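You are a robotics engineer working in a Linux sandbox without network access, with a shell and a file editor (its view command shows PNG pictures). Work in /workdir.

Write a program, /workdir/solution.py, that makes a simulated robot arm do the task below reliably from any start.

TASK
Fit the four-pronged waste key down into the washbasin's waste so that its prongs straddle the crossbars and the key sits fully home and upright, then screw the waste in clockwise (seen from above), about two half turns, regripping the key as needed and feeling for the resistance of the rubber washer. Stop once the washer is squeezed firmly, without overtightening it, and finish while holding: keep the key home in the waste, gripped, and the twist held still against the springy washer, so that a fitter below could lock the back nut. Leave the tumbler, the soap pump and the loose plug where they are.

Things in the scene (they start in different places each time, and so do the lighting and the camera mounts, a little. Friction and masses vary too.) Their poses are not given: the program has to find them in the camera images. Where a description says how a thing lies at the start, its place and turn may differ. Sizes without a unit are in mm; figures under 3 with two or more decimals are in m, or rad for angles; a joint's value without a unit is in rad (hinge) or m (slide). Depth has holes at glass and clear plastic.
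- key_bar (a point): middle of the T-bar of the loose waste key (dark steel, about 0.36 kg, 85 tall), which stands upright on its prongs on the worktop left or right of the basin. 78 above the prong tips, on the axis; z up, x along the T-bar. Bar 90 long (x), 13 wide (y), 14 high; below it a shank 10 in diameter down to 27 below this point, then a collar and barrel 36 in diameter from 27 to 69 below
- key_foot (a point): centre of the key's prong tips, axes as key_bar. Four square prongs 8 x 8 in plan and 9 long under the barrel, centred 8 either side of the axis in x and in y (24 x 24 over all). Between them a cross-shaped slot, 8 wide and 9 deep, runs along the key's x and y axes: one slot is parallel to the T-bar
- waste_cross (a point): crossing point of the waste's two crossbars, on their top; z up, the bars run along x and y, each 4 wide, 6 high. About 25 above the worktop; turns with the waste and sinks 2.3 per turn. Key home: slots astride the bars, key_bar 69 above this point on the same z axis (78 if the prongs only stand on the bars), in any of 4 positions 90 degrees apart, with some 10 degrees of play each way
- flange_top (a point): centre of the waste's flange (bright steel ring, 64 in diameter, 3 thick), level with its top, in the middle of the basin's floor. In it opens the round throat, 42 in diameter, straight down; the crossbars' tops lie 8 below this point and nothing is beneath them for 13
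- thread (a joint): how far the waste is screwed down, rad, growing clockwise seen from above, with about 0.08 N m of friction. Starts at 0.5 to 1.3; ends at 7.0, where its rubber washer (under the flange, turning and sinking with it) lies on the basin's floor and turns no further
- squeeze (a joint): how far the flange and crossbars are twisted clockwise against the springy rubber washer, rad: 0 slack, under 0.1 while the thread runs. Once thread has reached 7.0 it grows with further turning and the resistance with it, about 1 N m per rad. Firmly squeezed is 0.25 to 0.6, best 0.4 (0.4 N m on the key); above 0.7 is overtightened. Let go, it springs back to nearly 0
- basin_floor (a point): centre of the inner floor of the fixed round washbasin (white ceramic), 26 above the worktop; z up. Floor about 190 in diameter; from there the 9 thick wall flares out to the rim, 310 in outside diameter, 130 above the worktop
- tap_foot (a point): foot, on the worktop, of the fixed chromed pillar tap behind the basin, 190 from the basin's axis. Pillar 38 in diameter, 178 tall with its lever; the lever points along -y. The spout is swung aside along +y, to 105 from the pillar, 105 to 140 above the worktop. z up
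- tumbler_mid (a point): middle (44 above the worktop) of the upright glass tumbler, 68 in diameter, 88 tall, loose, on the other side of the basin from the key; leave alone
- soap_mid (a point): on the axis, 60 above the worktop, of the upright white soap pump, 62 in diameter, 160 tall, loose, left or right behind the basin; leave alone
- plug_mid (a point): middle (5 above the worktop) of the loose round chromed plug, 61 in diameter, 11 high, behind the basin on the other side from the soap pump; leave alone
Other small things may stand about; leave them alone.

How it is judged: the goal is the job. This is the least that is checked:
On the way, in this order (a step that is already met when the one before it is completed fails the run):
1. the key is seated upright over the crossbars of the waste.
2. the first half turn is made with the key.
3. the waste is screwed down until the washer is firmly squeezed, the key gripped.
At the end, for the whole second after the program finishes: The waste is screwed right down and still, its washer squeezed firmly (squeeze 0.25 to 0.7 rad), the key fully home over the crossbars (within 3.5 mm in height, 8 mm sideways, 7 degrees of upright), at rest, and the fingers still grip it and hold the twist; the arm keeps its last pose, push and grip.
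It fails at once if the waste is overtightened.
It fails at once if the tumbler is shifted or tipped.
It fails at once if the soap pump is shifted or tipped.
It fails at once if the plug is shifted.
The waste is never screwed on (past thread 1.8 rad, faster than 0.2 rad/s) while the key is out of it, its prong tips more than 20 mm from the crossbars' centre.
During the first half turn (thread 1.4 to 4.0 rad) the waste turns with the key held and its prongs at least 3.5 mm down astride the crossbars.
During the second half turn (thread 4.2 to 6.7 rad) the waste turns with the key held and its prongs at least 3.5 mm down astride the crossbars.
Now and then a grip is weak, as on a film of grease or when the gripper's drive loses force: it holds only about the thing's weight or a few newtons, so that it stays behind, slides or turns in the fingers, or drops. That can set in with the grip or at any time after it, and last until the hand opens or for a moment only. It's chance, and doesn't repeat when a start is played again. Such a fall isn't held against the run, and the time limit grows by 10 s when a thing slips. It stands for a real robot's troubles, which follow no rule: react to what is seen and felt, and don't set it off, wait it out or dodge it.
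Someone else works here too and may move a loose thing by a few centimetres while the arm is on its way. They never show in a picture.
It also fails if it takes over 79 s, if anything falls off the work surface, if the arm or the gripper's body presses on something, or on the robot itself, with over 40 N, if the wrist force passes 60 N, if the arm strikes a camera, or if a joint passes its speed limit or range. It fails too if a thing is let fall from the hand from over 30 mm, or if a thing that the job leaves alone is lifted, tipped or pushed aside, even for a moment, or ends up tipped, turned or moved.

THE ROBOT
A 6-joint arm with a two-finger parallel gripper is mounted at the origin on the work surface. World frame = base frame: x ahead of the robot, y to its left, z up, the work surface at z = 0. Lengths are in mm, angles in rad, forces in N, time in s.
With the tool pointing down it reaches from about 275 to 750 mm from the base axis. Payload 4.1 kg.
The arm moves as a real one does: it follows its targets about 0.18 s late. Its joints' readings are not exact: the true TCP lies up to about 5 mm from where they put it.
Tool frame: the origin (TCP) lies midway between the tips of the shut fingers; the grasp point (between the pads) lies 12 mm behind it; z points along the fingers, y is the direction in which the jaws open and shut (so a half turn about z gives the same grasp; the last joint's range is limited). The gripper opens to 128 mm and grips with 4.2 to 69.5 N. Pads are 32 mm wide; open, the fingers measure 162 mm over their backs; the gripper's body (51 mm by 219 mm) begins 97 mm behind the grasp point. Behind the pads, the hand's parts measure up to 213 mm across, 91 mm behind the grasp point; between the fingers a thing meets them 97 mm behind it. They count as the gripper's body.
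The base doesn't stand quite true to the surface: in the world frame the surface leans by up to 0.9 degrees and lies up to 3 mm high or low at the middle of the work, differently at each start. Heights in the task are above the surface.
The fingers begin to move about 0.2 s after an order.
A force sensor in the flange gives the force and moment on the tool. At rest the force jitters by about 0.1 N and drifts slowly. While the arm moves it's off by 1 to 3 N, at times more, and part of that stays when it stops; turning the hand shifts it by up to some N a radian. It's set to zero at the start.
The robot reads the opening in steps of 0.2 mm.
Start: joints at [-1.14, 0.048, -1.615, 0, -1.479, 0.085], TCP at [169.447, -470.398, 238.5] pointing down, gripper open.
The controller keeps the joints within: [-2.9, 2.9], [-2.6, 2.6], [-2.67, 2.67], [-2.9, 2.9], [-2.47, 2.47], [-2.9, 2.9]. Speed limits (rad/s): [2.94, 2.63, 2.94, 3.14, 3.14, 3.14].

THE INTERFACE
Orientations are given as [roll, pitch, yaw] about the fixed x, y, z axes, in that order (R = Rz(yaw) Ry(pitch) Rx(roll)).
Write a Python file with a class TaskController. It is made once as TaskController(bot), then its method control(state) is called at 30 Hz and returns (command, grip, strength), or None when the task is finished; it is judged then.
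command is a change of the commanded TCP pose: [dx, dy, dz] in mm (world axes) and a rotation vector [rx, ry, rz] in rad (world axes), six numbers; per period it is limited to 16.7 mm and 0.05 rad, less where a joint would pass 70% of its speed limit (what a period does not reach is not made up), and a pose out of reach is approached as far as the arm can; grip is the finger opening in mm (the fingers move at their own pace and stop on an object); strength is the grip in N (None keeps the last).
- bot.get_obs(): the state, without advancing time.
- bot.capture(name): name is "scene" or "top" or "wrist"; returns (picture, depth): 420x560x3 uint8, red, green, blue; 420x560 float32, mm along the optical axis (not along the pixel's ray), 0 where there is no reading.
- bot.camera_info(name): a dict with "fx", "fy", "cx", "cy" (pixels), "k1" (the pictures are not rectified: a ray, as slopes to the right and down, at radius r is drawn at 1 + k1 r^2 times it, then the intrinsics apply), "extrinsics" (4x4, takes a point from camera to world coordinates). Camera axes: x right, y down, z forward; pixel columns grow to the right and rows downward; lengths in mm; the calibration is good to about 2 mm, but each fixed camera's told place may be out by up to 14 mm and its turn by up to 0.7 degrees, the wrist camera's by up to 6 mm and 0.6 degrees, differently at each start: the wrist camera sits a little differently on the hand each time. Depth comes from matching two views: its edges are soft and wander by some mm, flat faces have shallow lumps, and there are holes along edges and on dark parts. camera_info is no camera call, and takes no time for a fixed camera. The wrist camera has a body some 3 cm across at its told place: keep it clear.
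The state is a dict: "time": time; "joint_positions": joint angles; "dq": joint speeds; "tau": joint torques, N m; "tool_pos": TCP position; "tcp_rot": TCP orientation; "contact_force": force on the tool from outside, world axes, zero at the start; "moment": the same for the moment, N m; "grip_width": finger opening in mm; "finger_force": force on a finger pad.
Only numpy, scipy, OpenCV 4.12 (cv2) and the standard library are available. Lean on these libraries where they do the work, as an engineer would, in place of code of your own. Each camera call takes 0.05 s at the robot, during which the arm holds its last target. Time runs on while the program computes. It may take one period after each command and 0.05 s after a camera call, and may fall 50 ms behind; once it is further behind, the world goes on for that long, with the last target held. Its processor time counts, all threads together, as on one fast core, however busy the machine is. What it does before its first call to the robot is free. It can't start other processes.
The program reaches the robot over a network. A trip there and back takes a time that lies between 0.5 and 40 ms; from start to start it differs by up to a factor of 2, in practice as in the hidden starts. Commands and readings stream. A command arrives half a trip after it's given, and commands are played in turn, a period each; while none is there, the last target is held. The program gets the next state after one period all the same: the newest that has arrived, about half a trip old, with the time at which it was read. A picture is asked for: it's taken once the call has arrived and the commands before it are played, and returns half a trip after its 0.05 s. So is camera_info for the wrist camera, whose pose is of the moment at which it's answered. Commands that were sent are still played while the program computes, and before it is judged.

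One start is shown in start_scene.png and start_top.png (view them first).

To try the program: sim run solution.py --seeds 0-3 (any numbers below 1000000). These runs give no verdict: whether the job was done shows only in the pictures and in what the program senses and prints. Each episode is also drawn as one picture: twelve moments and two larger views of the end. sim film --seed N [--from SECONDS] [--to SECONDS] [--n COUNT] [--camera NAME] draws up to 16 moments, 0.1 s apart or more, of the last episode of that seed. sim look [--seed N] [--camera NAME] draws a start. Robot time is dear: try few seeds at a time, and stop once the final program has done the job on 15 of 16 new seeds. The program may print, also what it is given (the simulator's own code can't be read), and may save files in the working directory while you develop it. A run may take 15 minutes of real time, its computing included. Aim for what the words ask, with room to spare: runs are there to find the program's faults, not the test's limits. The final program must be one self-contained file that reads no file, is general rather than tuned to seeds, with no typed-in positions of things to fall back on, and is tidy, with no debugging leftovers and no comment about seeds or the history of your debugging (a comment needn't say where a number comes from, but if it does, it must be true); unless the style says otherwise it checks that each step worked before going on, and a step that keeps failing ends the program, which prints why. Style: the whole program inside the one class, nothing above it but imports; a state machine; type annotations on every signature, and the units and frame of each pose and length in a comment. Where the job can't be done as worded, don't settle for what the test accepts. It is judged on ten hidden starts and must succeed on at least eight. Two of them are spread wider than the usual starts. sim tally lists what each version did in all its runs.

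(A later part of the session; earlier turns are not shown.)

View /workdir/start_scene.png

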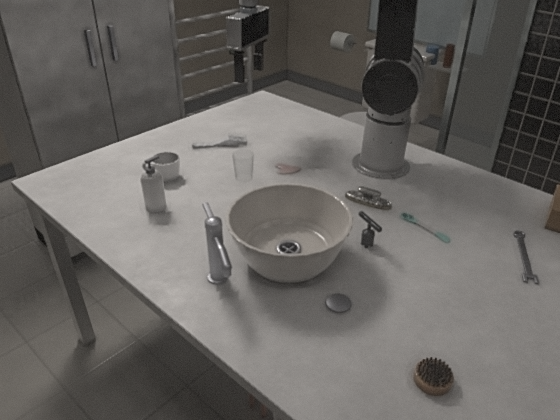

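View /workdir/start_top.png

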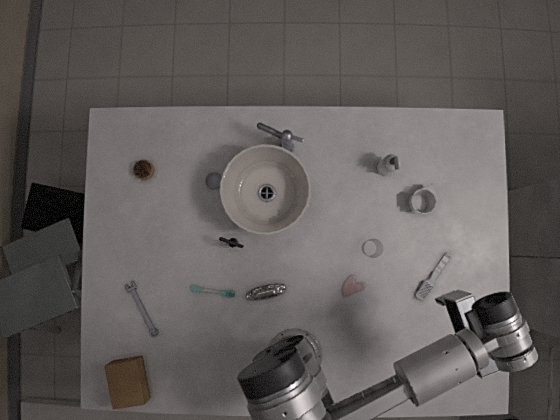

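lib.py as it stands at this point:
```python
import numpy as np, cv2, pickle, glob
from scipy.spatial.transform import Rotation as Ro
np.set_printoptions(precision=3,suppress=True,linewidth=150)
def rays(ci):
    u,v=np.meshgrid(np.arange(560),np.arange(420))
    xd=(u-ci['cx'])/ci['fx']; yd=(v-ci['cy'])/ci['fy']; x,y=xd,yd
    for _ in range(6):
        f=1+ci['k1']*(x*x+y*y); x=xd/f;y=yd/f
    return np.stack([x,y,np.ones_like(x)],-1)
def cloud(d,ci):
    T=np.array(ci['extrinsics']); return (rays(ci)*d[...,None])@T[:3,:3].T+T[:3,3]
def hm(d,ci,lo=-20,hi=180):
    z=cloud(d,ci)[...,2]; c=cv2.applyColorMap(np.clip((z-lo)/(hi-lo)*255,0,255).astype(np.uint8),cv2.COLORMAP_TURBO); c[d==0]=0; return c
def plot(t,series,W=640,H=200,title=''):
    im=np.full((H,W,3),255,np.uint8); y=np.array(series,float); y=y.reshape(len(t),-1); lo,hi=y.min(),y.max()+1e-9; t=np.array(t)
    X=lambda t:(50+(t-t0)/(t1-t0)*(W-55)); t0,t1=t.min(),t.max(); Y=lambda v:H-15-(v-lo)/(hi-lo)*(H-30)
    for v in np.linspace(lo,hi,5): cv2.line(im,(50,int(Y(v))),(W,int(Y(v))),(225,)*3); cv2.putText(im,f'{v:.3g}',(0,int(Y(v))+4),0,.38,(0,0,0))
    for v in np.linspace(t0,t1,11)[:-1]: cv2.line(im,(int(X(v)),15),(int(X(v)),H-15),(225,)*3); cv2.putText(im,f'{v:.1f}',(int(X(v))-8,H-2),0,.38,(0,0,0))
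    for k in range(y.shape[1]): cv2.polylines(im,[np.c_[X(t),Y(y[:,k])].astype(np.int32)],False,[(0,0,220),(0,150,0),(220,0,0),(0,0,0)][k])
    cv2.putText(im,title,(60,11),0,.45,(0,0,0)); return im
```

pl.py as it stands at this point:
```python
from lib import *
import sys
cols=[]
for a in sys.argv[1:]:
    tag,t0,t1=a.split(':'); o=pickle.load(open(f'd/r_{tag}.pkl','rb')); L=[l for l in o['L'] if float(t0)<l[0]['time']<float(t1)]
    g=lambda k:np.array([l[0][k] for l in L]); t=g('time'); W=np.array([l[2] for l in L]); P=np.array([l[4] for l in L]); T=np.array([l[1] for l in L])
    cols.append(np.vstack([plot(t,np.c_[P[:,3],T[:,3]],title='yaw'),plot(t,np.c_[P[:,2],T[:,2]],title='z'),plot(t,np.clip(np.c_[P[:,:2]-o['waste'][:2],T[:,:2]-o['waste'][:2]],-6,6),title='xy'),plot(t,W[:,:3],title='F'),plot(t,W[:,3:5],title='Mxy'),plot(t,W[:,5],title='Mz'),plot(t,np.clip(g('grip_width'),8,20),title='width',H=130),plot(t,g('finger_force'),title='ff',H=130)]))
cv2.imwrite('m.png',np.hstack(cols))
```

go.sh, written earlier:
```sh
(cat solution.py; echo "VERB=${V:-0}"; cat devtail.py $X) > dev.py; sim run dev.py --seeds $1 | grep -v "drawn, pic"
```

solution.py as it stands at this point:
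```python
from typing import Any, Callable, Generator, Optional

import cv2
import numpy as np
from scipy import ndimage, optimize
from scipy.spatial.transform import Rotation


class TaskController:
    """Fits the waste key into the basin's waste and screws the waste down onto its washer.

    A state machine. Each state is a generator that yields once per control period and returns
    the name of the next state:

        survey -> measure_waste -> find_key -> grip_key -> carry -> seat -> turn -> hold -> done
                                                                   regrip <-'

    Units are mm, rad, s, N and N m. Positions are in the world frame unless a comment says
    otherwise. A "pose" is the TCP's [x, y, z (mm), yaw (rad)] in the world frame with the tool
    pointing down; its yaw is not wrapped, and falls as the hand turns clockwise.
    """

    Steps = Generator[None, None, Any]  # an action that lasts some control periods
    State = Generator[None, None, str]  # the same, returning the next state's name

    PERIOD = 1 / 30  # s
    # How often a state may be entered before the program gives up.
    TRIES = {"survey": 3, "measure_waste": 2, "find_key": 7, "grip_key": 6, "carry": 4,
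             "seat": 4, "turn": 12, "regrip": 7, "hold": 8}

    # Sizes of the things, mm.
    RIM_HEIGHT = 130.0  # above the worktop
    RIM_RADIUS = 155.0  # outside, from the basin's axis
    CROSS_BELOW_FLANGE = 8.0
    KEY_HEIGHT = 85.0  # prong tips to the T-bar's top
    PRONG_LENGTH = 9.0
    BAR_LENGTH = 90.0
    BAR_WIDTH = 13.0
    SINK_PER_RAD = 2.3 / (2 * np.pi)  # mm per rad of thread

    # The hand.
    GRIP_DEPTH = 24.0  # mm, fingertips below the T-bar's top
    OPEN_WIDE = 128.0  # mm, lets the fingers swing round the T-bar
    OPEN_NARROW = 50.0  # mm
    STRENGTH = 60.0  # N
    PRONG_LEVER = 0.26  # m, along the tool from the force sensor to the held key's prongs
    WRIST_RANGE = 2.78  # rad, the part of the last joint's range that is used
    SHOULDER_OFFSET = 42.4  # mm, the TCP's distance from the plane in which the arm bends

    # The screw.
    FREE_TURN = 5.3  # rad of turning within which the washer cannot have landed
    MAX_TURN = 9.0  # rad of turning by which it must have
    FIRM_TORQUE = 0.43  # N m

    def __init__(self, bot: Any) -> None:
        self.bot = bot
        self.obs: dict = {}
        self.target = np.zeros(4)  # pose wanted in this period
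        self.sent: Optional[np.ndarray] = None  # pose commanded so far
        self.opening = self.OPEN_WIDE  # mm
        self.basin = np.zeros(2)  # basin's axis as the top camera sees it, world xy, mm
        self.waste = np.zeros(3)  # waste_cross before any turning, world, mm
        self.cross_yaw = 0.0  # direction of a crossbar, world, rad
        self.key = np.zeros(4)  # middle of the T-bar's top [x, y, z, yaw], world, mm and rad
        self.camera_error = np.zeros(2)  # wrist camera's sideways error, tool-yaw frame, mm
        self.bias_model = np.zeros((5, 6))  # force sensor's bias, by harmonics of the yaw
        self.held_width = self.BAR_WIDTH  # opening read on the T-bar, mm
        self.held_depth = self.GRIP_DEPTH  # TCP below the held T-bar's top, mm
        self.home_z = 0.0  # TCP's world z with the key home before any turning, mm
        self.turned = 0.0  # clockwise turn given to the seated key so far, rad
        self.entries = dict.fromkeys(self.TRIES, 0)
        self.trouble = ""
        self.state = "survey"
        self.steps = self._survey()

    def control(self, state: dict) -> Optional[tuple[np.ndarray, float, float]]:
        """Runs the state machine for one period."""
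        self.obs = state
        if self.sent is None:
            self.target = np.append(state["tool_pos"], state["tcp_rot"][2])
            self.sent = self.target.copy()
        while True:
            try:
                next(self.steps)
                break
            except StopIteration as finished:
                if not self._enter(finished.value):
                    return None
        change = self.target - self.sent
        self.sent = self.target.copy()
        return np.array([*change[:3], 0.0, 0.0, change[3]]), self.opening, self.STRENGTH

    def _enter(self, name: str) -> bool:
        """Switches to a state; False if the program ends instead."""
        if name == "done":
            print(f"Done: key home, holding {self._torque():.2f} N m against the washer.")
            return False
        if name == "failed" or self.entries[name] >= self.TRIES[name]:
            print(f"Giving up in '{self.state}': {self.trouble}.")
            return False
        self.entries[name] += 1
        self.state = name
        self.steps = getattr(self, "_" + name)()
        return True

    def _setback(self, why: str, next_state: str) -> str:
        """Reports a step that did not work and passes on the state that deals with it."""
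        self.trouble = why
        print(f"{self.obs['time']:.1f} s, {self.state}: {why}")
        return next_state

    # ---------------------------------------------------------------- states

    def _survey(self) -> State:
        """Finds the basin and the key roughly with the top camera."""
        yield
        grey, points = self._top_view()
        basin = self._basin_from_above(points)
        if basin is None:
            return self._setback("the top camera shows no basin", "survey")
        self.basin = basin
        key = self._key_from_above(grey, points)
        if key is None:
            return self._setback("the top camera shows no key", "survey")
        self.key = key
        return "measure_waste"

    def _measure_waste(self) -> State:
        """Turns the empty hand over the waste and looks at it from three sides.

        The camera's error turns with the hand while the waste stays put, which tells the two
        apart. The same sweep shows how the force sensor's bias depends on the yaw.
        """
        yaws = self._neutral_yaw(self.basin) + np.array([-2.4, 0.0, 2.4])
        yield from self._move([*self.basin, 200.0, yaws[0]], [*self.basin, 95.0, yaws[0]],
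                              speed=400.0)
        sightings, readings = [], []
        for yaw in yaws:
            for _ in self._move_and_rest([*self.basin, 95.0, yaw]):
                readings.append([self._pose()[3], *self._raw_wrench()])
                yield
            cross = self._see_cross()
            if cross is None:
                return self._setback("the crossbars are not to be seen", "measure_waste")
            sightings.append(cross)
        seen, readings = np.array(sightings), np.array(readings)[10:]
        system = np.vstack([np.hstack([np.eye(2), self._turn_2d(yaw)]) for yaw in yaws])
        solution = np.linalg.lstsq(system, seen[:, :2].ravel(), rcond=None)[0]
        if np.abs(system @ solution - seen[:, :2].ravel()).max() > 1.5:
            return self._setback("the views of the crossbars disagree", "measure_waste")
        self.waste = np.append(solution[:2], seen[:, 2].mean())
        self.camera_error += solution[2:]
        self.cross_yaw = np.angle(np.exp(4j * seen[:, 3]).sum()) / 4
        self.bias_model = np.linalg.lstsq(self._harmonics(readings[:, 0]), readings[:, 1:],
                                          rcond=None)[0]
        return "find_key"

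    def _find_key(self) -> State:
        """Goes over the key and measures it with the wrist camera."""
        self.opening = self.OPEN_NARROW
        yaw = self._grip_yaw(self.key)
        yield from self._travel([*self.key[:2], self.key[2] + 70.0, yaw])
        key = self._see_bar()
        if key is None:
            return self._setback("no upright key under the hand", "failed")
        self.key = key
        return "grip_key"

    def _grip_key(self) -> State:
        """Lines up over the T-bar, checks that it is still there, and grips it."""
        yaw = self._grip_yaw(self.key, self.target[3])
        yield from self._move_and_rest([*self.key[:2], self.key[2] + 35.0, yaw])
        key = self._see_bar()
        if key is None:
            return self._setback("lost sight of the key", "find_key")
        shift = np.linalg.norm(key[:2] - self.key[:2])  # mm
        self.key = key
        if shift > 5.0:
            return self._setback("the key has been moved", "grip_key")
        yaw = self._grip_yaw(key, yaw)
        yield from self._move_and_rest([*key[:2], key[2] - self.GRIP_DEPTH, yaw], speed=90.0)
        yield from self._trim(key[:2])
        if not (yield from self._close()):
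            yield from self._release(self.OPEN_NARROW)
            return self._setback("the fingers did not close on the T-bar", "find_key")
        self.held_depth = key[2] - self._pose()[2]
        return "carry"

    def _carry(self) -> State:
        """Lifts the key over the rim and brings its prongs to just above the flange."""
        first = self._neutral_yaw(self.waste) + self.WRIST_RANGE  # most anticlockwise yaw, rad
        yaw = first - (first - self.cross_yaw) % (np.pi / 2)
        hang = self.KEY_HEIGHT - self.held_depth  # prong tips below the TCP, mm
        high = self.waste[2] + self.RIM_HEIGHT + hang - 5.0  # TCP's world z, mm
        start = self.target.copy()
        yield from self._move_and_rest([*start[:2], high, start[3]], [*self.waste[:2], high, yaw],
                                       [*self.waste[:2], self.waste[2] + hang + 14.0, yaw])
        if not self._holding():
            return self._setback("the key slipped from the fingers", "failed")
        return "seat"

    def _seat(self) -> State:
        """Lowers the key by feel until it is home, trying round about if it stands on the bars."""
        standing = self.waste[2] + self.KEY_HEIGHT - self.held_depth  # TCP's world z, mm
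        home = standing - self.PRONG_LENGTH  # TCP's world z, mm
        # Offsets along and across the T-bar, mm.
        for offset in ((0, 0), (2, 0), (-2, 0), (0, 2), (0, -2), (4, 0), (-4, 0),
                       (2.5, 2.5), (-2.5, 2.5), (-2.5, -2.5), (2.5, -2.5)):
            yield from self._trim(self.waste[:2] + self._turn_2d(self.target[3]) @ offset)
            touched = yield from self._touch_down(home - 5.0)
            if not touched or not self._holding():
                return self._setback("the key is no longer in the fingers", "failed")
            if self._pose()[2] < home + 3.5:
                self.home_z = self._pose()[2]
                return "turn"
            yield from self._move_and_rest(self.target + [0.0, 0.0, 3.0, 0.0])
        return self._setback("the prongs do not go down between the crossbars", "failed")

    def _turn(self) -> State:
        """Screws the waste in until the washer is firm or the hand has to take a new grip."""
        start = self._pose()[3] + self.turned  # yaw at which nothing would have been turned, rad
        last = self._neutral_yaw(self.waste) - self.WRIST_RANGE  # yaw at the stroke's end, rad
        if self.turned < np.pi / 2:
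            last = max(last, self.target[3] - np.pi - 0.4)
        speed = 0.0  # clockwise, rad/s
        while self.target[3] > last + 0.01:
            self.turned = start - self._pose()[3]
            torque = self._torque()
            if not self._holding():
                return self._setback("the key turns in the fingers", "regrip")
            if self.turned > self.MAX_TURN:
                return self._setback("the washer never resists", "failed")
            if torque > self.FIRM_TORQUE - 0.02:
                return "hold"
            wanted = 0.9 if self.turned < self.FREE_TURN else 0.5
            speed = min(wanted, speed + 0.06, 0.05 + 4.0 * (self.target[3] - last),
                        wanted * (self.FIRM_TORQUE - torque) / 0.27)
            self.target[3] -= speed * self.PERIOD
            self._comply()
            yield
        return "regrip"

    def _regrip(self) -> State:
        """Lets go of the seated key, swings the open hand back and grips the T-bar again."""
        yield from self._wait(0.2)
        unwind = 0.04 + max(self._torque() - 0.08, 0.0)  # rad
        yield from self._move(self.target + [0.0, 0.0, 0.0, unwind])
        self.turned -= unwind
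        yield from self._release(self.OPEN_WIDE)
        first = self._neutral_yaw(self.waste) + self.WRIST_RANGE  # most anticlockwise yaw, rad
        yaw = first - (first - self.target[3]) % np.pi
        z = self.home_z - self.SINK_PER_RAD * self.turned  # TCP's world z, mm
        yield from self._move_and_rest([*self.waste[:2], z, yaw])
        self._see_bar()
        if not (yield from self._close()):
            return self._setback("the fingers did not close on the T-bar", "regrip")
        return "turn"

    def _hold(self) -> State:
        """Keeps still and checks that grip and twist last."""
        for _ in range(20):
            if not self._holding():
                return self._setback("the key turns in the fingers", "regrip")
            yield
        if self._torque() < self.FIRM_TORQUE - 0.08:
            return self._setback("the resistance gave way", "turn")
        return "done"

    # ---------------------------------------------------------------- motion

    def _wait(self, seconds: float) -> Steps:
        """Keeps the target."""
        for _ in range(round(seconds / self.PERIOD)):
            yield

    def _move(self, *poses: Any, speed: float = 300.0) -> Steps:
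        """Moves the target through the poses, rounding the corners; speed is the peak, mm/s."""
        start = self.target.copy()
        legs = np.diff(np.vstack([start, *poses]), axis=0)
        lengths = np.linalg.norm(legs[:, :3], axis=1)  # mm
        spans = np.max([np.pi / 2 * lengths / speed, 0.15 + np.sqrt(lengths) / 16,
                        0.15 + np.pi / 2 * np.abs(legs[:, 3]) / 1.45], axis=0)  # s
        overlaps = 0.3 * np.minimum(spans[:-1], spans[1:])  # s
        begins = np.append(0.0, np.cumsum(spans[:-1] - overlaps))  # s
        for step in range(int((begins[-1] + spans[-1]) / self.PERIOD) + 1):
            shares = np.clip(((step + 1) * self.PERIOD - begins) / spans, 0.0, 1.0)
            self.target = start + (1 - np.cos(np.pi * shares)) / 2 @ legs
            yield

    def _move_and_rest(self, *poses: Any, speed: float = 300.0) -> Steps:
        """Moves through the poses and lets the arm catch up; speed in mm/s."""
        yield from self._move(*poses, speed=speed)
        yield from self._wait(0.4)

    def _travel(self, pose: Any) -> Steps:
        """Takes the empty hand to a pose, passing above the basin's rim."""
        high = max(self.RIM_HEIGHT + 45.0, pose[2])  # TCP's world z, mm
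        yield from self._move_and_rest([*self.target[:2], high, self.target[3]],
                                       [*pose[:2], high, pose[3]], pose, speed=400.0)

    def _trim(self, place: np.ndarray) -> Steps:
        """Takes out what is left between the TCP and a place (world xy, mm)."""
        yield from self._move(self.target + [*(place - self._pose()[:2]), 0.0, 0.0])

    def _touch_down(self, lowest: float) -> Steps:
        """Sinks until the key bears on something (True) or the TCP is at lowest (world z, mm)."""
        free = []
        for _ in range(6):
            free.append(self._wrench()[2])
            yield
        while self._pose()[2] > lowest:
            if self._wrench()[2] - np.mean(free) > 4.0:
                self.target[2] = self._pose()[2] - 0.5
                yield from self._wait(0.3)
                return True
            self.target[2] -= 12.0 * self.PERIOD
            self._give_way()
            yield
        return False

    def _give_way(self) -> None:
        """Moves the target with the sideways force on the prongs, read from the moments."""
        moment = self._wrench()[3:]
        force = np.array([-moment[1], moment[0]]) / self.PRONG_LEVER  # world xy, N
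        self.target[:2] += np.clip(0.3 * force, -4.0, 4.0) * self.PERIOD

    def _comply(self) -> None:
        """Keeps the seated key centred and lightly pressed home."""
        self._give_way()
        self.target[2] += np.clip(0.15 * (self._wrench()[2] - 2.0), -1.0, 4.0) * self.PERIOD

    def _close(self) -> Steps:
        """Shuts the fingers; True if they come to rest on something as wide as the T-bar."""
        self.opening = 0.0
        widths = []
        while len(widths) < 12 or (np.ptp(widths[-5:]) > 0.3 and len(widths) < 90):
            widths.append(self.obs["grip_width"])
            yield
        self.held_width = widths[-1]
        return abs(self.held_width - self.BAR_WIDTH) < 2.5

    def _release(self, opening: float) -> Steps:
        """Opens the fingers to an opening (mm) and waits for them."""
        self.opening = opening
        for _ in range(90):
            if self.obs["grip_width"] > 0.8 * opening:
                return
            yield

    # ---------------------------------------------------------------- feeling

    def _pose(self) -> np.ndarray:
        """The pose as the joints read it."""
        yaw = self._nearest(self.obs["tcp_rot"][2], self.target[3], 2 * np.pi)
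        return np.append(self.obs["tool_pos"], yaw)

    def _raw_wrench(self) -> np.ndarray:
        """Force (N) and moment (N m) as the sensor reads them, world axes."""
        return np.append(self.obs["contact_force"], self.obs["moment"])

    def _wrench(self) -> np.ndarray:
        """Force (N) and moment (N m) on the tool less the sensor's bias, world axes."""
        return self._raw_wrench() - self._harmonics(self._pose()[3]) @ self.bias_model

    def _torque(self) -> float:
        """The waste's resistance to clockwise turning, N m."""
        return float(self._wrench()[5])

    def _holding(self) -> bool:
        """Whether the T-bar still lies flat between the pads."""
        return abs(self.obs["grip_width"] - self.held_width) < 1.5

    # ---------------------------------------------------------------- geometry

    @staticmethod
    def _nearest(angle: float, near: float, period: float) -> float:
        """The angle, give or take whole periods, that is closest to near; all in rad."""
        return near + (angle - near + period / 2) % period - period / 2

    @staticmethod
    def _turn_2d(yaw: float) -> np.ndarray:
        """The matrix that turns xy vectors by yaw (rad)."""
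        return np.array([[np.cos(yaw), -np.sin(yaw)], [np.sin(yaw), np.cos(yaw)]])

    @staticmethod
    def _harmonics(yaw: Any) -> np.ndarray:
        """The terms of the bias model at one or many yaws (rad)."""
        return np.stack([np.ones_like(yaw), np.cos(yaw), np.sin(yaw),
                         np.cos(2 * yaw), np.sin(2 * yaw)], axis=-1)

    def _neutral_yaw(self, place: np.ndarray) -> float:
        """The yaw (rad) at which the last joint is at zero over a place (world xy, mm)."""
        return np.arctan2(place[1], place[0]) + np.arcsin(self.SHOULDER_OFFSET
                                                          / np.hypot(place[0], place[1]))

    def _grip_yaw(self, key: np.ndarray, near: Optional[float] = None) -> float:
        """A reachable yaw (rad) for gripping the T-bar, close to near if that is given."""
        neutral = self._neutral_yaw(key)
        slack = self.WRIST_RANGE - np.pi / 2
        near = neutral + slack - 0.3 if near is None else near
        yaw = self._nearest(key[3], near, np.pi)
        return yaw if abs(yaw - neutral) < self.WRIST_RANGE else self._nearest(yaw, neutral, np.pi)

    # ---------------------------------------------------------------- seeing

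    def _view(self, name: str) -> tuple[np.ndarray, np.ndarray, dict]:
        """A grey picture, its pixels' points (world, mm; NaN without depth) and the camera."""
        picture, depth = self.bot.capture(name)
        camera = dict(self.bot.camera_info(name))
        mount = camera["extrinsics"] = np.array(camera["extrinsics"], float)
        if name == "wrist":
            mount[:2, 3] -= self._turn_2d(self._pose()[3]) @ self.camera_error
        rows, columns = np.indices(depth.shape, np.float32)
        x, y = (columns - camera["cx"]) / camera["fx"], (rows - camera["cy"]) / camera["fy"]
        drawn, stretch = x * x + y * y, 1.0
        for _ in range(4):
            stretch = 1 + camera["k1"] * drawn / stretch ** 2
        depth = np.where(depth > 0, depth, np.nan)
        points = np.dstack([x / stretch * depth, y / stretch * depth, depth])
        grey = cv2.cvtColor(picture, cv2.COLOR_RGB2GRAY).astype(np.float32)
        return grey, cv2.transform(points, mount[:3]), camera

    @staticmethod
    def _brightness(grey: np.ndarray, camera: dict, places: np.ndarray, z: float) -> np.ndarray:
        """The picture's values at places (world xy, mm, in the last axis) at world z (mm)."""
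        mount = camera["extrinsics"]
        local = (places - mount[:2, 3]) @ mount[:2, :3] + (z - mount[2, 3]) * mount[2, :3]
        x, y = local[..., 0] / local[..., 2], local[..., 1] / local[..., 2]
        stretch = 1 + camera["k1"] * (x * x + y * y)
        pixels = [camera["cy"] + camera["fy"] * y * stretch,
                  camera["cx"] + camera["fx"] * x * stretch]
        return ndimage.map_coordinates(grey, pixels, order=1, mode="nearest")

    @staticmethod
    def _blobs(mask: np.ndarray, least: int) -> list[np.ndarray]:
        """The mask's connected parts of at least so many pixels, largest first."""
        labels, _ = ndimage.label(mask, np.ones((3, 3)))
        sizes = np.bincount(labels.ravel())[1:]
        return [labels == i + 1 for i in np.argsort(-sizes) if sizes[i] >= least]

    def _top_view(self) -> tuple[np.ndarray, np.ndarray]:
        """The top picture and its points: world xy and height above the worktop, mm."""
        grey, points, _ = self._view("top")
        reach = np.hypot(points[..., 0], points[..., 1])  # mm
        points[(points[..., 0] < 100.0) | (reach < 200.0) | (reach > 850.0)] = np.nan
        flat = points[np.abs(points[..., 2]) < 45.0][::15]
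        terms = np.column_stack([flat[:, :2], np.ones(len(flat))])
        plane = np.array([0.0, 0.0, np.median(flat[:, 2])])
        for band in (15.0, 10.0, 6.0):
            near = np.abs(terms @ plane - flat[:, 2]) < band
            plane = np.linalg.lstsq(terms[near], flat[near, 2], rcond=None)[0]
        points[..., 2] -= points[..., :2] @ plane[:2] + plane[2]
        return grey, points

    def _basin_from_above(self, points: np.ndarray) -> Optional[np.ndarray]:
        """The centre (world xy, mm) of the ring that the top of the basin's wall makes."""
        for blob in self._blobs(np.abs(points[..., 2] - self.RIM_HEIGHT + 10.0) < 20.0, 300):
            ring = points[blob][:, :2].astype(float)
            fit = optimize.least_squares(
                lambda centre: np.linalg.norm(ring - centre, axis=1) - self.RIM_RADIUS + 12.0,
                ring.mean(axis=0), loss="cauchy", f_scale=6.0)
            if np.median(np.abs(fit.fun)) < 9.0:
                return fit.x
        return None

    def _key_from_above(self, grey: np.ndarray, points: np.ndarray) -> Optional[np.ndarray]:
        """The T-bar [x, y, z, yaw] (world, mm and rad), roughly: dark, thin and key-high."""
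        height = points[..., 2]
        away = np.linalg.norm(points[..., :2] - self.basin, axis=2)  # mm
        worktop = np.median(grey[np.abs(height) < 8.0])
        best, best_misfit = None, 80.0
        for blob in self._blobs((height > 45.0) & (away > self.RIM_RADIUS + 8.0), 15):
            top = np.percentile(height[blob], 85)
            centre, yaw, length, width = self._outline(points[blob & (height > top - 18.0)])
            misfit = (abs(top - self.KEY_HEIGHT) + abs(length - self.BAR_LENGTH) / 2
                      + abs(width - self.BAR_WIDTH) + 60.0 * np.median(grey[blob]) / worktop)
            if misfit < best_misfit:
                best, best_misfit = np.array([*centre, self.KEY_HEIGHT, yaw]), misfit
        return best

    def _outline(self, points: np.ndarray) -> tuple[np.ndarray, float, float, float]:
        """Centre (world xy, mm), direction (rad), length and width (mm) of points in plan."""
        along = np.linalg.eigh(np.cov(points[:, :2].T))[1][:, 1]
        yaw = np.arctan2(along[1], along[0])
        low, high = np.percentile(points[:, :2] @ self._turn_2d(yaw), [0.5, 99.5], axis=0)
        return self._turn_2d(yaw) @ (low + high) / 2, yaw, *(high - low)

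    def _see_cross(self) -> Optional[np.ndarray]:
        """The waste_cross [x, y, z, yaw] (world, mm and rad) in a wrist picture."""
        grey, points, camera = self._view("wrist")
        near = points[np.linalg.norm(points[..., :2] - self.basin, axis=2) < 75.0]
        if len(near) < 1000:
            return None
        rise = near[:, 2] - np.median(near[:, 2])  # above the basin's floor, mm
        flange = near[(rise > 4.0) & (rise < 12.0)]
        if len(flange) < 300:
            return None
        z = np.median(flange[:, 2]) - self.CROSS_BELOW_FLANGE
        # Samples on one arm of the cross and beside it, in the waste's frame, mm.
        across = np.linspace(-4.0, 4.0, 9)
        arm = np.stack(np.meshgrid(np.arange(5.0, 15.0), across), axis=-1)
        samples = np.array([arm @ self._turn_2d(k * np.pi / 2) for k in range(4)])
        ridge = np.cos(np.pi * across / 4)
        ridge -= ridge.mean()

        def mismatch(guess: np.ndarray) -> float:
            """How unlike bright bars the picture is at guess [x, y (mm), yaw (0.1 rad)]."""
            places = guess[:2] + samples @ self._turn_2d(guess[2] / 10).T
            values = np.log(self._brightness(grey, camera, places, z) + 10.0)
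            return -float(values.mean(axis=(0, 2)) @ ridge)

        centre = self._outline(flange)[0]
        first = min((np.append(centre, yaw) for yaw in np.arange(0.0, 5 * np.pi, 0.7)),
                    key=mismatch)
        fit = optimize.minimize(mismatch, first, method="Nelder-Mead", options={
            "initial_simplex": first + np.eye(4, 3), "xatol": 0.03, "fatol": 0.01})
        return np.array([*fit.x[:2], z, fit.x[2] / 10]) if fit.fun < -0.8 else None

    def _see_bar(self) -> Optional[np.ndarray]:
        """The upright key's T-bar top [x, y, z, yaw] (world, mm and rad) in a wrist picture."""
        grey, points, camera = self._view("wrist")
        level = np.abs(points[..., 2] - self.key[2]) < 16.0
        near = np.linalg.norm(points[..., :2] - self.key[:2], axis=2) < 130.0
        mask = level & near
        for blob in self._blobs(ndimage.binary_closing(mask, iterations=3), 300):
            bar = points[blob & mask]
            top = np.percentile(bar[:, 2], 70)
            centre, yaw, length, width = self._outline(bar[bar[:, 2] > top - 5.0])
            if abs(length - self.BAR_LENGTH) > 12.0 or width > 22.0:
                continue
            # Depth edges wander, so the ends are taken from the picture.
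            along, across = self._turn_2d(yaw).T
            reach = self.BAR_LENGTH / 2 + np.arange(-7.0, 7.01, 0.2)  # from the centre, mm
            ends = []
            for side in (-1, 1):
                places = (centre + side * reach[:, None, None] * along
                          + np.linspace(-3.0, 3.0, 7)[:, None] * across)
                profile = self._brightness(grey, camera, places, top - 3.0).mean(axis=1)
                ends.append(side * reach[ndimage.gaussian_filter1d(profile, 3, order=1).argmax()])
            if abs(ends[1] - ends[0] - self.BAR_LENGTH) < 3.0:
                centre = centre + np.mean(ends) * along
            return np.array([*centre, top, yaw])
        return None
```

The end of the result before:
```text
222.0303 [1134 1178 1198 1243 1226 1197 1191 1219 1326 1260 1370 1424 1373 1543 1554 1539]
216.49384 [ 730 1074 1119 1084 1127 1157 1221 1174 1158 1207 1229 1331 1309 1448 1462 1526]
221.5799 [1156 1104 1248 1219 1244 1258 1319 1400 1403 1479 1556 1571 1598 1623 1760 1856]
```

```bash
cd /workdir; python3 - <<'E'
s=open('solution.py').read()
s=s.replace("""axis=2) < 75.0]
""","""axis=2) < 75.0]
        near = near[near[:, 2] < self.RIM_HEIGHT / 2]  # leaves out the hand
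""")
open('solution.py','w').write(s)
E
python3 -c "
from lib import *
from solution import *
for f in sorted(glob.glob('d/r_*')):
    o=pickle.load(open(f,'rb')); v=o['V'][1];P=v[4]; n=P[np.linalg.norm(P[...,:2]-o['basin'],axis=2)<75]; n=n[n[:,2]<65]; r=n[:,2]-np.median(n[:,2]); print(np.median(n[:,2]),np.histogram(r,np.arange(-4,13))[0])
    c=TaskController(None); c.basin=o['basin']; c._view=lambda n:(v[3].astype(np.float32),v[4],v[5]); print(c._see_cross())
" && V=1 sh go.sh 2-4
```

```text
25.935873 [  64  443 2920 5986 5777 2368  335  186  294  654  706  201   11    0    0    0]
[445.767   7.803  23.913   0.362]
24.384808 [  64  166 1944 7101 6536 1582  206  164  264  631  762  253   14    0    0    0]
[537.386 -16.202  22.452   0.325]
24.540646 [  72  230 2089 6878 6426 1789  197  191  283  613  741  203    5    0    0    0]
[595.03   -4.007  22.575   1.55 ]
seed 2: ran (43.5 s)
  peaks (forces smoothed over 0.04 s; joint_speed as a share of its limit): {'wrist_N': 16.49, 'joint_speed': 0.52}; upsets: ['key was moved 19 mm at 12.9 s']
  printed:
    cross [537.39 -16.2   22.45   0.33]
    cross [532.56 -22.41  22.45   0.33]
    cross [539.88 -20.98  22.38   0.33]
    bar [ 425.03 -247.     80.83    2.49]
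    bar [ 425.25 -246.57   80.5     2.49]
    seat dz 0.38 [-0.23 -0.29] cam [-3.61 -1.91] waste [536.05 -20.19  22.43] w 12.626999999999999
    bar None
    Done: key home, holding 0.42 N m against the washer.
    tag 401203 measure_waste@0.0 find_key@10.0 grip_key@14.8 carry@18.2 seat@22.7 turn@25.5 regrip@30.0 turn@36.1 hold@41.5 done@42.2 turned 6.68 endoff [ 0.73 -0.51  0.11] [-3.57  2.72  5.83  0.77  0.84  0.42]
seed 3: ran (39.59 s)
  peaks (forces smoothed over 0.04 s; joint_speed as a share of its limit): {'wrist_N': 20.79, 'joint_speed': 0.57}; upsets: ['key was moved 25 mm at 0.8 s']
  printed:
    cross [445.79   7.82  23.9    0.36]
    cross [447.26   8.49  24.06   0.36]
    cross [445.75   8.84  23.92   0.36]
    bar [ 321.6  -244.11   81.91    1.23]
    bar [ 321.71 -243.68   81.87    1.22]
    seat dz 0.44 [-0.19  0.07] cam [ 0.83 -0.01] waste [446.4    8.39  23.96] w 12.81
    bar None
    Done: key home, holding 0.42 N m against the washer.
    tag 394561 measure_waste@0.0 find_key@9.9 grip_key@12.8 carry@16.3 seat@19.4 turn@22.2 regrip@26.7 turn@32.9 hold@37.6 done@38.3 turned 6.31 endoff [-0.21  0.32  0.77] [ 0.03 -2.06  5.07 -0.43 -0.07  0.42]
seed 4: ran (39.25 s)
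  peaks (forces smoothed over 0.04 s; joint_speed as a share of its limit): {'wrist_N': 8.53, 'joint_speed': 0.49}
  printed:
    cross [595.03  -4.01  22.57   1.55]
    cross [598.09  -3.31  22.48   1.55]
    cross [595.28  -1.94  22.53  -0.01]
    bar [ 459.04 -179.92   85.02    1.37]
    bar [ 459.32 -179.52   85.01    1.37]
    seat dz 0.15 [ 0.13 -0.09] cam [ 1.62 -0.32] waste [596.39  -3.12  22.53] w 12.626999999999999
    bar None
    Done: key home, holding 0.42 N m against the washer.
    tag 402901 measure_waste@0.0 find_key@10.2 grip_key@12.9 carry@16.3 seat@19.1 turn@21.8 regrip@26.3 turn@32.5 hold@37.3 done@37.9 turned 6.34 endoff [0.38 0.71 0.17] [ 0.35 -0.82  6.62 -0.27 -0.08  0.42]
3 run
```

```bash
cd /workdir; python3 pl.py 401203:22.5:50 394561:19.2:50 402901:19:50
```

View /workdir/m.png

View /workdir/pics/film_10_3.png

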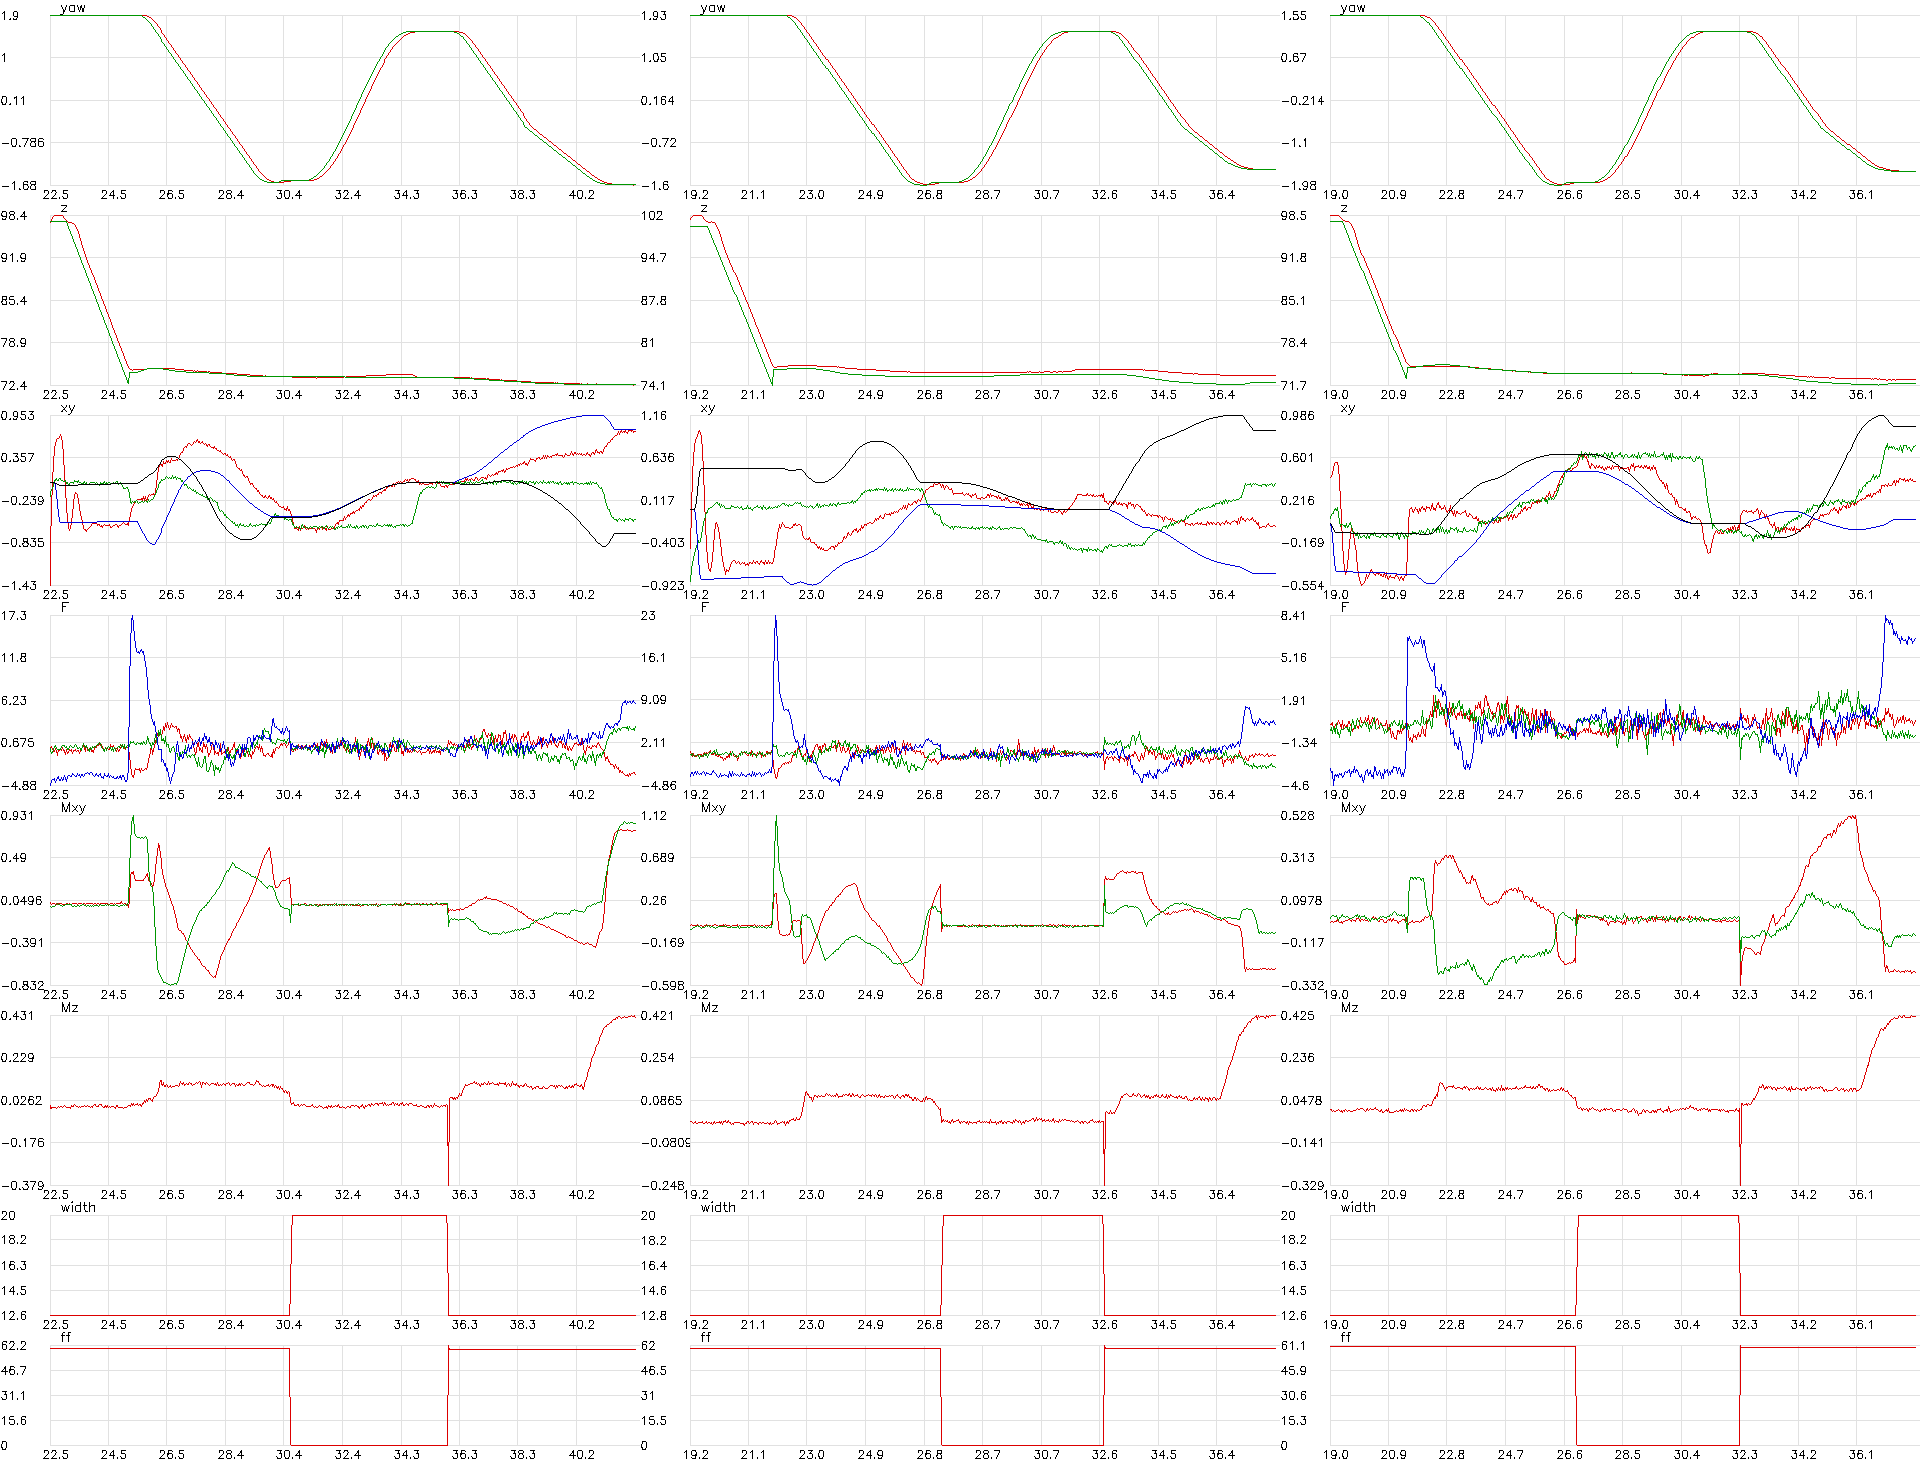

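```text
The path /workdir/pics/film_10_3.png does not exist. Please provide a valid path.
```

```bash
cd /workdir; sh go.sh 5-12; ls pics
```

```text
seed 5: ran (41.54 s)
  peaks (forces smoothed over 0.04 s; joint_speed as a share of its limit): {'wrist_N': 14.5, 'joint_speed': 0.51}
  printed:
    seat dz 0.53 [-0.14 -0.32] cam [ 4.98 -1.96] waste [586.5  -44.54  19.51] w 12.626999999999999
    Done: key home, holding 0.42 N m against the washer.
    tag 401328 measure_waste@0.0 find_key@10.1 grip_key@13.1 carry@16.4 seat@20.3 turn@23.1 regrip@27.6 turn@33.8 hold@39.6 done@40.2 turned 6.87 endoff [0.53 0.18 0.67] [-0.52 -2.26  6.69 -0.47  0.09  0.42]
seed 6: ran (40.75 s)
  peaks (forces smoothed over 0.04 s; joint_speed as a share of its limit): {'wrist_N': 14.07, 'joint_speed': 0.57}
  printed:
    seat dz 0.65 [-0.61 -0.31] cam [ 0.04 -1.86] waste [561.96  72.75  31.03] w 12.81
    Done: key home, holding 0.43 N m against the washer.
    tag 440770 measure_waste@0.0 find_key@10.3 grip_key@13.0 carry@16.3 seat@19.3 turn@22.1 regrip@26.6 turn@32.7 hold@38.8 done@39.4 turned 7.00 endoff [0.13 0.67 0.59] [ 0.19  0.59  5.87  0.04 -0.09  0.43]
seed 7: ran (39.88 s)
  peaks (forces smoothed over 0.04 s; joint_speed as a share of its limit): {'wrist_N': 17.67, 'joint_speed': 0.53}
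  printed:
    seat dz 0.33 [-0.25 -0.07] cam [-0.4  1. ] waste [516.16   4.19  26.86] w 12.626999999999999
    Done: key home, holding 0.42 N m against the washer.
    tag 371014 measure_waste@0.0 find_key@10.0 grip_key@12.4 carry@15.7 seat@18.4 turn@21.2 regrip@25.7 turn@31.8 hold@37.9 done@38.6 turned 6.97 endoff [-0.38 -0.11  0.09] [ 0.25  0.82  4.34  0.35 -0.06  0.42]
seed 8: ran (41.17 s)
  peaks (forces smoothed over 0.04 s; joint_speed as a share of its limit): {'wrist_N': 16.97, 'joint_speed': 0.56}; upsets: ['key was moved 16 mm at 11.7 s']
  printed:
    seat dz 0.50 [-0.26 -0.17] cam [-0.92  0.96] waste [522.7  -52.15  25.53] w 12.81
    Done: key home, holding 0.42 N m against the washer.
    tag 430676 measure_waste@0.0 find_key@9.9 grip_key@12.7 carry@16.1 seat@19.7 turn@22.5 regrip@27.0 turn@33.2 hold@39.2 done@39.9 turned 6.97 endoff [0.15 1.16 0.53] [-0.7  -0.86  6.42 -0.21  0.25  0.42]
seed 9: ran (40.62 s)
  peaks (forces smoothed over 0.04 s; joint_speed as a share of its limit): {'wrist_N': 8.18, 'joint_speed': 0.6}; upsets: ['key was moved 22 mm at 11.9 s']
  printed:
    seat dz -0.00 [-0.11 -0.46] cam [ 1.52 -3.11] waste [508.75 -55.99  25.35] w 12.81
    Done: key home, holding 0.42 N m against the washer.
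    tag 421793 measure_waste@0.0 find_key@9.9 grip_key@13.0 carry@16.5 seat@20.1 turn@22.9 regrip@27.4 turn@33.6 hold@38.6 done@39.3 turned 6.47 endoff [0.16 0.59 0.56] [-0.95 -0.28  6.33 -0.21  0.31  0.42]
seed 10: ran (41.6 s, 0.05 s of it while the program computed)
  peaks (forces smoothed over 0.04 s; joint_speed as a share of its limit): {'wrist_N': 14.32, 'joint_speed': 0.49}
  printed:
    seat dz 0.58 [-0.04 -0.28] cam [-2.68  4.03] waste [586.56   2.24  22.3 ] w 12.626999999999999
    Done: key home, holding 0.42 N m against the washer.
    tag 443990 measure_waste@0.0 find_key@10.3 grip_key@14.4 carry@17.7 seat@21.3 turn@24.1 regrip@28.6 turn@34.7 hold@39.6 done@40.3 turned 6.41 endoff [0.05 0.47 0.72] [0.03 0.31 6.4  0.2  0.03 0.42]
seed 11: ran (41.28 s)
  peaks (forces smoothed over 0.04 s; joint_speed as a share of its limit): {'wrist_N': 19.32, 'joint_speed': 0.62}
  printed:
    seat dz 0.36 [-0.1 -0.3] cam [-4.29 -3.29] waste [458.55 -11.93  18.87] w 12.626999999999999
    Done: key home, holding 0.41 N m against the washer.
    tag 384634 measure_waste@0.0 find_key@9.8 grip_key@12.8 carry@16.1 seat@19.9 turn@22.7 regrip@27.2 turn@33.3 hold@39.3 done@40.0 turned 6.93 endoff [0.6  1.17 0.18] [-0.68 -0.8   5.62 -0.33 -0.04  0.41]
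seed 12: ran (40.63 s)
  peaks (forces smoothed over 0.04 s; joint_speed as a share of its limit): {'wrist_N': 17.98, 'joint_speed': 0.57}
  printed:
    seat dz 0.62 [-0.22  0.12] cam [2.5  0.79] waste [485.7  -47.05  29.96] w 12.81
    Done: key home, holding 0.40 N m against the washer.
    tag 391422 measure_waste@0.0 find_key@9.8 grip_key@13.7 carry@17.1 seat@20.4 turn@23.2 regrip@27.7 turn@33.8 hold@38.6 done@39.3 turned 6.34 endoff [-0.06  1.43  0.66] [ 0.24 -1.98  6.81 -0.39 -0.05  0.4 ]
8 run
film_11_2.png
film_11_3.png
film_11_4.png
film_14_2.png
film_14_3.png
film_14_4.png
film_22_10.png
film_22_11.png
film_22_12.png
film_22_5.png
film_22_6.png
film_22_7.png
film_22_8.png
film_22_9.png
film_8_2.png
film_8_3.png
film_8_4.png
look_1.png
look_2.png
look_3.png
look_4.png
look_5.png
look_6.png
look_7.png
```

View /workdir/pics/film_22_5.png

```bash
cd /workdir; python3 -c "
from lib import *
rows=[]
for tag in (401328,384634):
    o=pickle.load(open(f'd/r_{tag}.pkl','rb')); v=o['V'][-1]; z=v[4][...,2]
    c=cv2.applyColorMap(np.clip(np.nan_to_num(z)/180*255,0,255).astype(np.uint8),cv2.COLORMAP_TURBO)
    rows.append(np.hstack([cv2.cvtColor(v[3],8),c,cv2.cvtColor(o['V'][-2][3],8)]))
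cv2.imwrite('m.png',np.vstack(rows))
for f in sorted(glob.glob('d/r_*')):
    o=pickle.load(open(f,'rb')); v=o['V'][4]; P=v[4]-v[6][:3]; a=v[6][3]; x=P[...,0]*np.cos(a)+P[...,1]*np.sin(a); y=-P[...,0]*np.sin(a)+P[...,1]*np.cos(a)
    m=(abs(x)<25)&(abs(y)>20)&(abs(y)<45)&(P[...,2]>-15)&(P[...,2]<40); k=[l for l in o['L'] if l[3]=='carry'][0][4]
    print(np.percentile(P[m][:,2],[.5,2,5]),np.median(x[m&(P[...,2]<20)]),k,np.linalg.norm(k[:2]-o['waste'][:2]))
"
```

View /workdir/m.png

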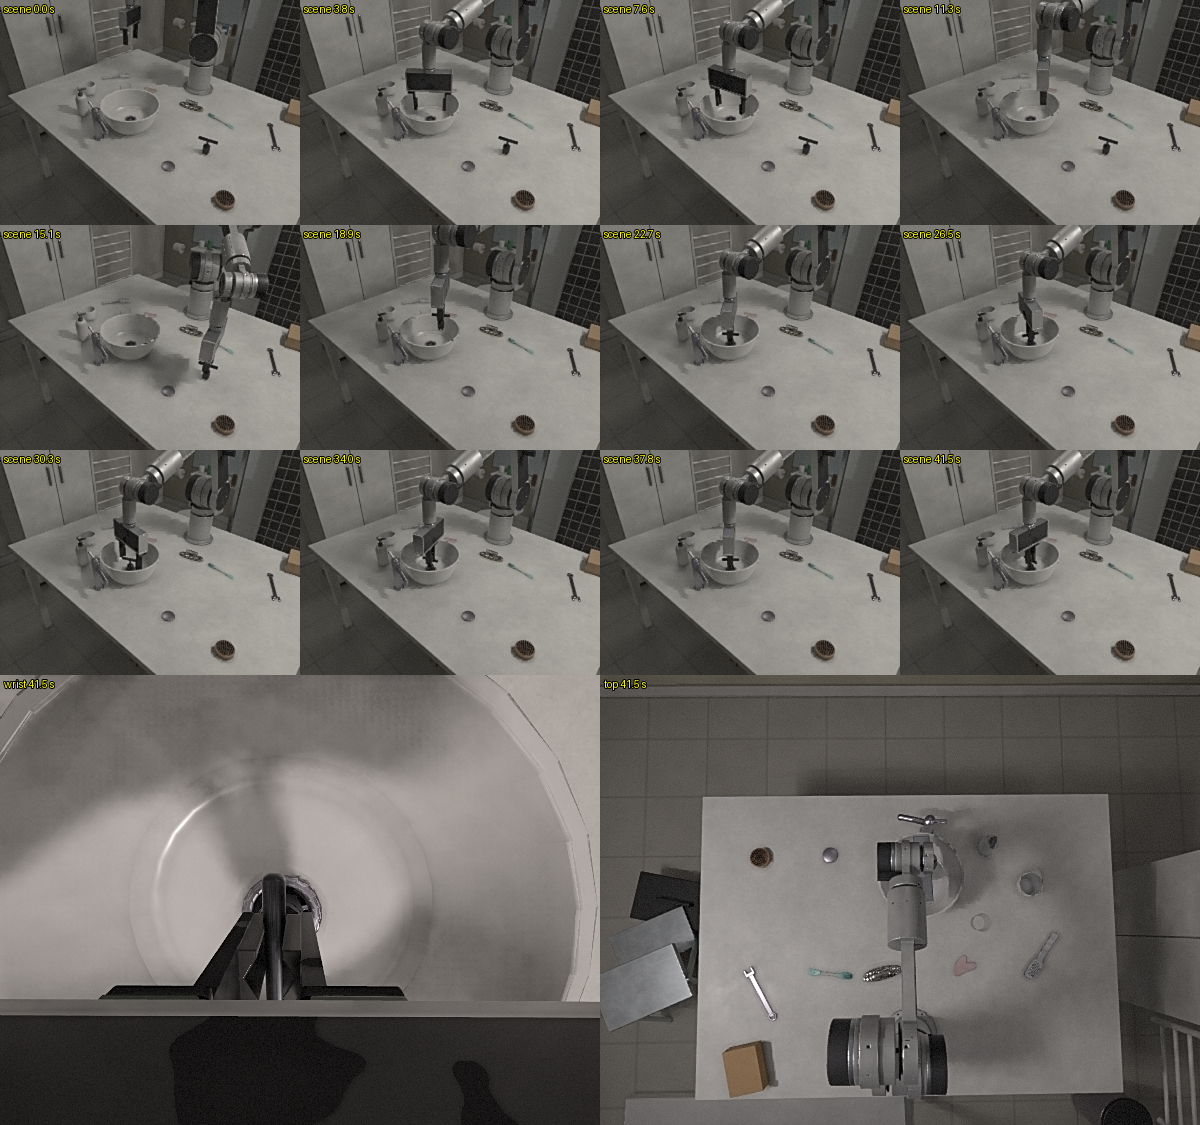

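```text
[-11.888  -5.063   3.743] 14.311910697471935 [ 443.658 -194.557   60.54     1.99 ] 211.55925981012965
[-9.923 -2.103  2.303] 14.573788835982857 [348.148 384.613  53.141   1.328] 411.62641462604785
[-10.27   -3.219   4.606] 13.737228675801159 [ 547.998 -293.411   70.217    0.206] 254.1164270495023
[-11.574  -3.159   5.995] 14.396820350227767 [ 321.436 -243.506   58.64     1.225] 281.19028907100386
[-9.921 -4.143  3.033] 14.432852110260612 [ 424.912 -246.318   56.427   -0.654] 251.96273976288367
[-11.801  -3.728   1.332] 14.046459861296267 [499.698 367.225  62.063   1.845] 420.8113538891163
[-11.155  -6.841   0.601] 14.285694235715866 [ 458.993 -179.377   60.983    1.373] 223.48692007363383
[-11.876  -4.656   3.843] 13.813399028287684 [482.288 312.83   60.745   0.805] 369.7707586591152
[-12.068  -3.007   4.912] 14.773756908808156 [444.929 320.649  62.724   2.509] 380.82064709680066
[-9.102 -2.165  7.605] 13.532720135428951 [456.468 314.56   70.06    1.516] 263.8137425275678
[-10.286  -4.633   1.616] 14.525226077175512 [ 374.998 -240.391   60.412    0.014] 321.9069853288347
```

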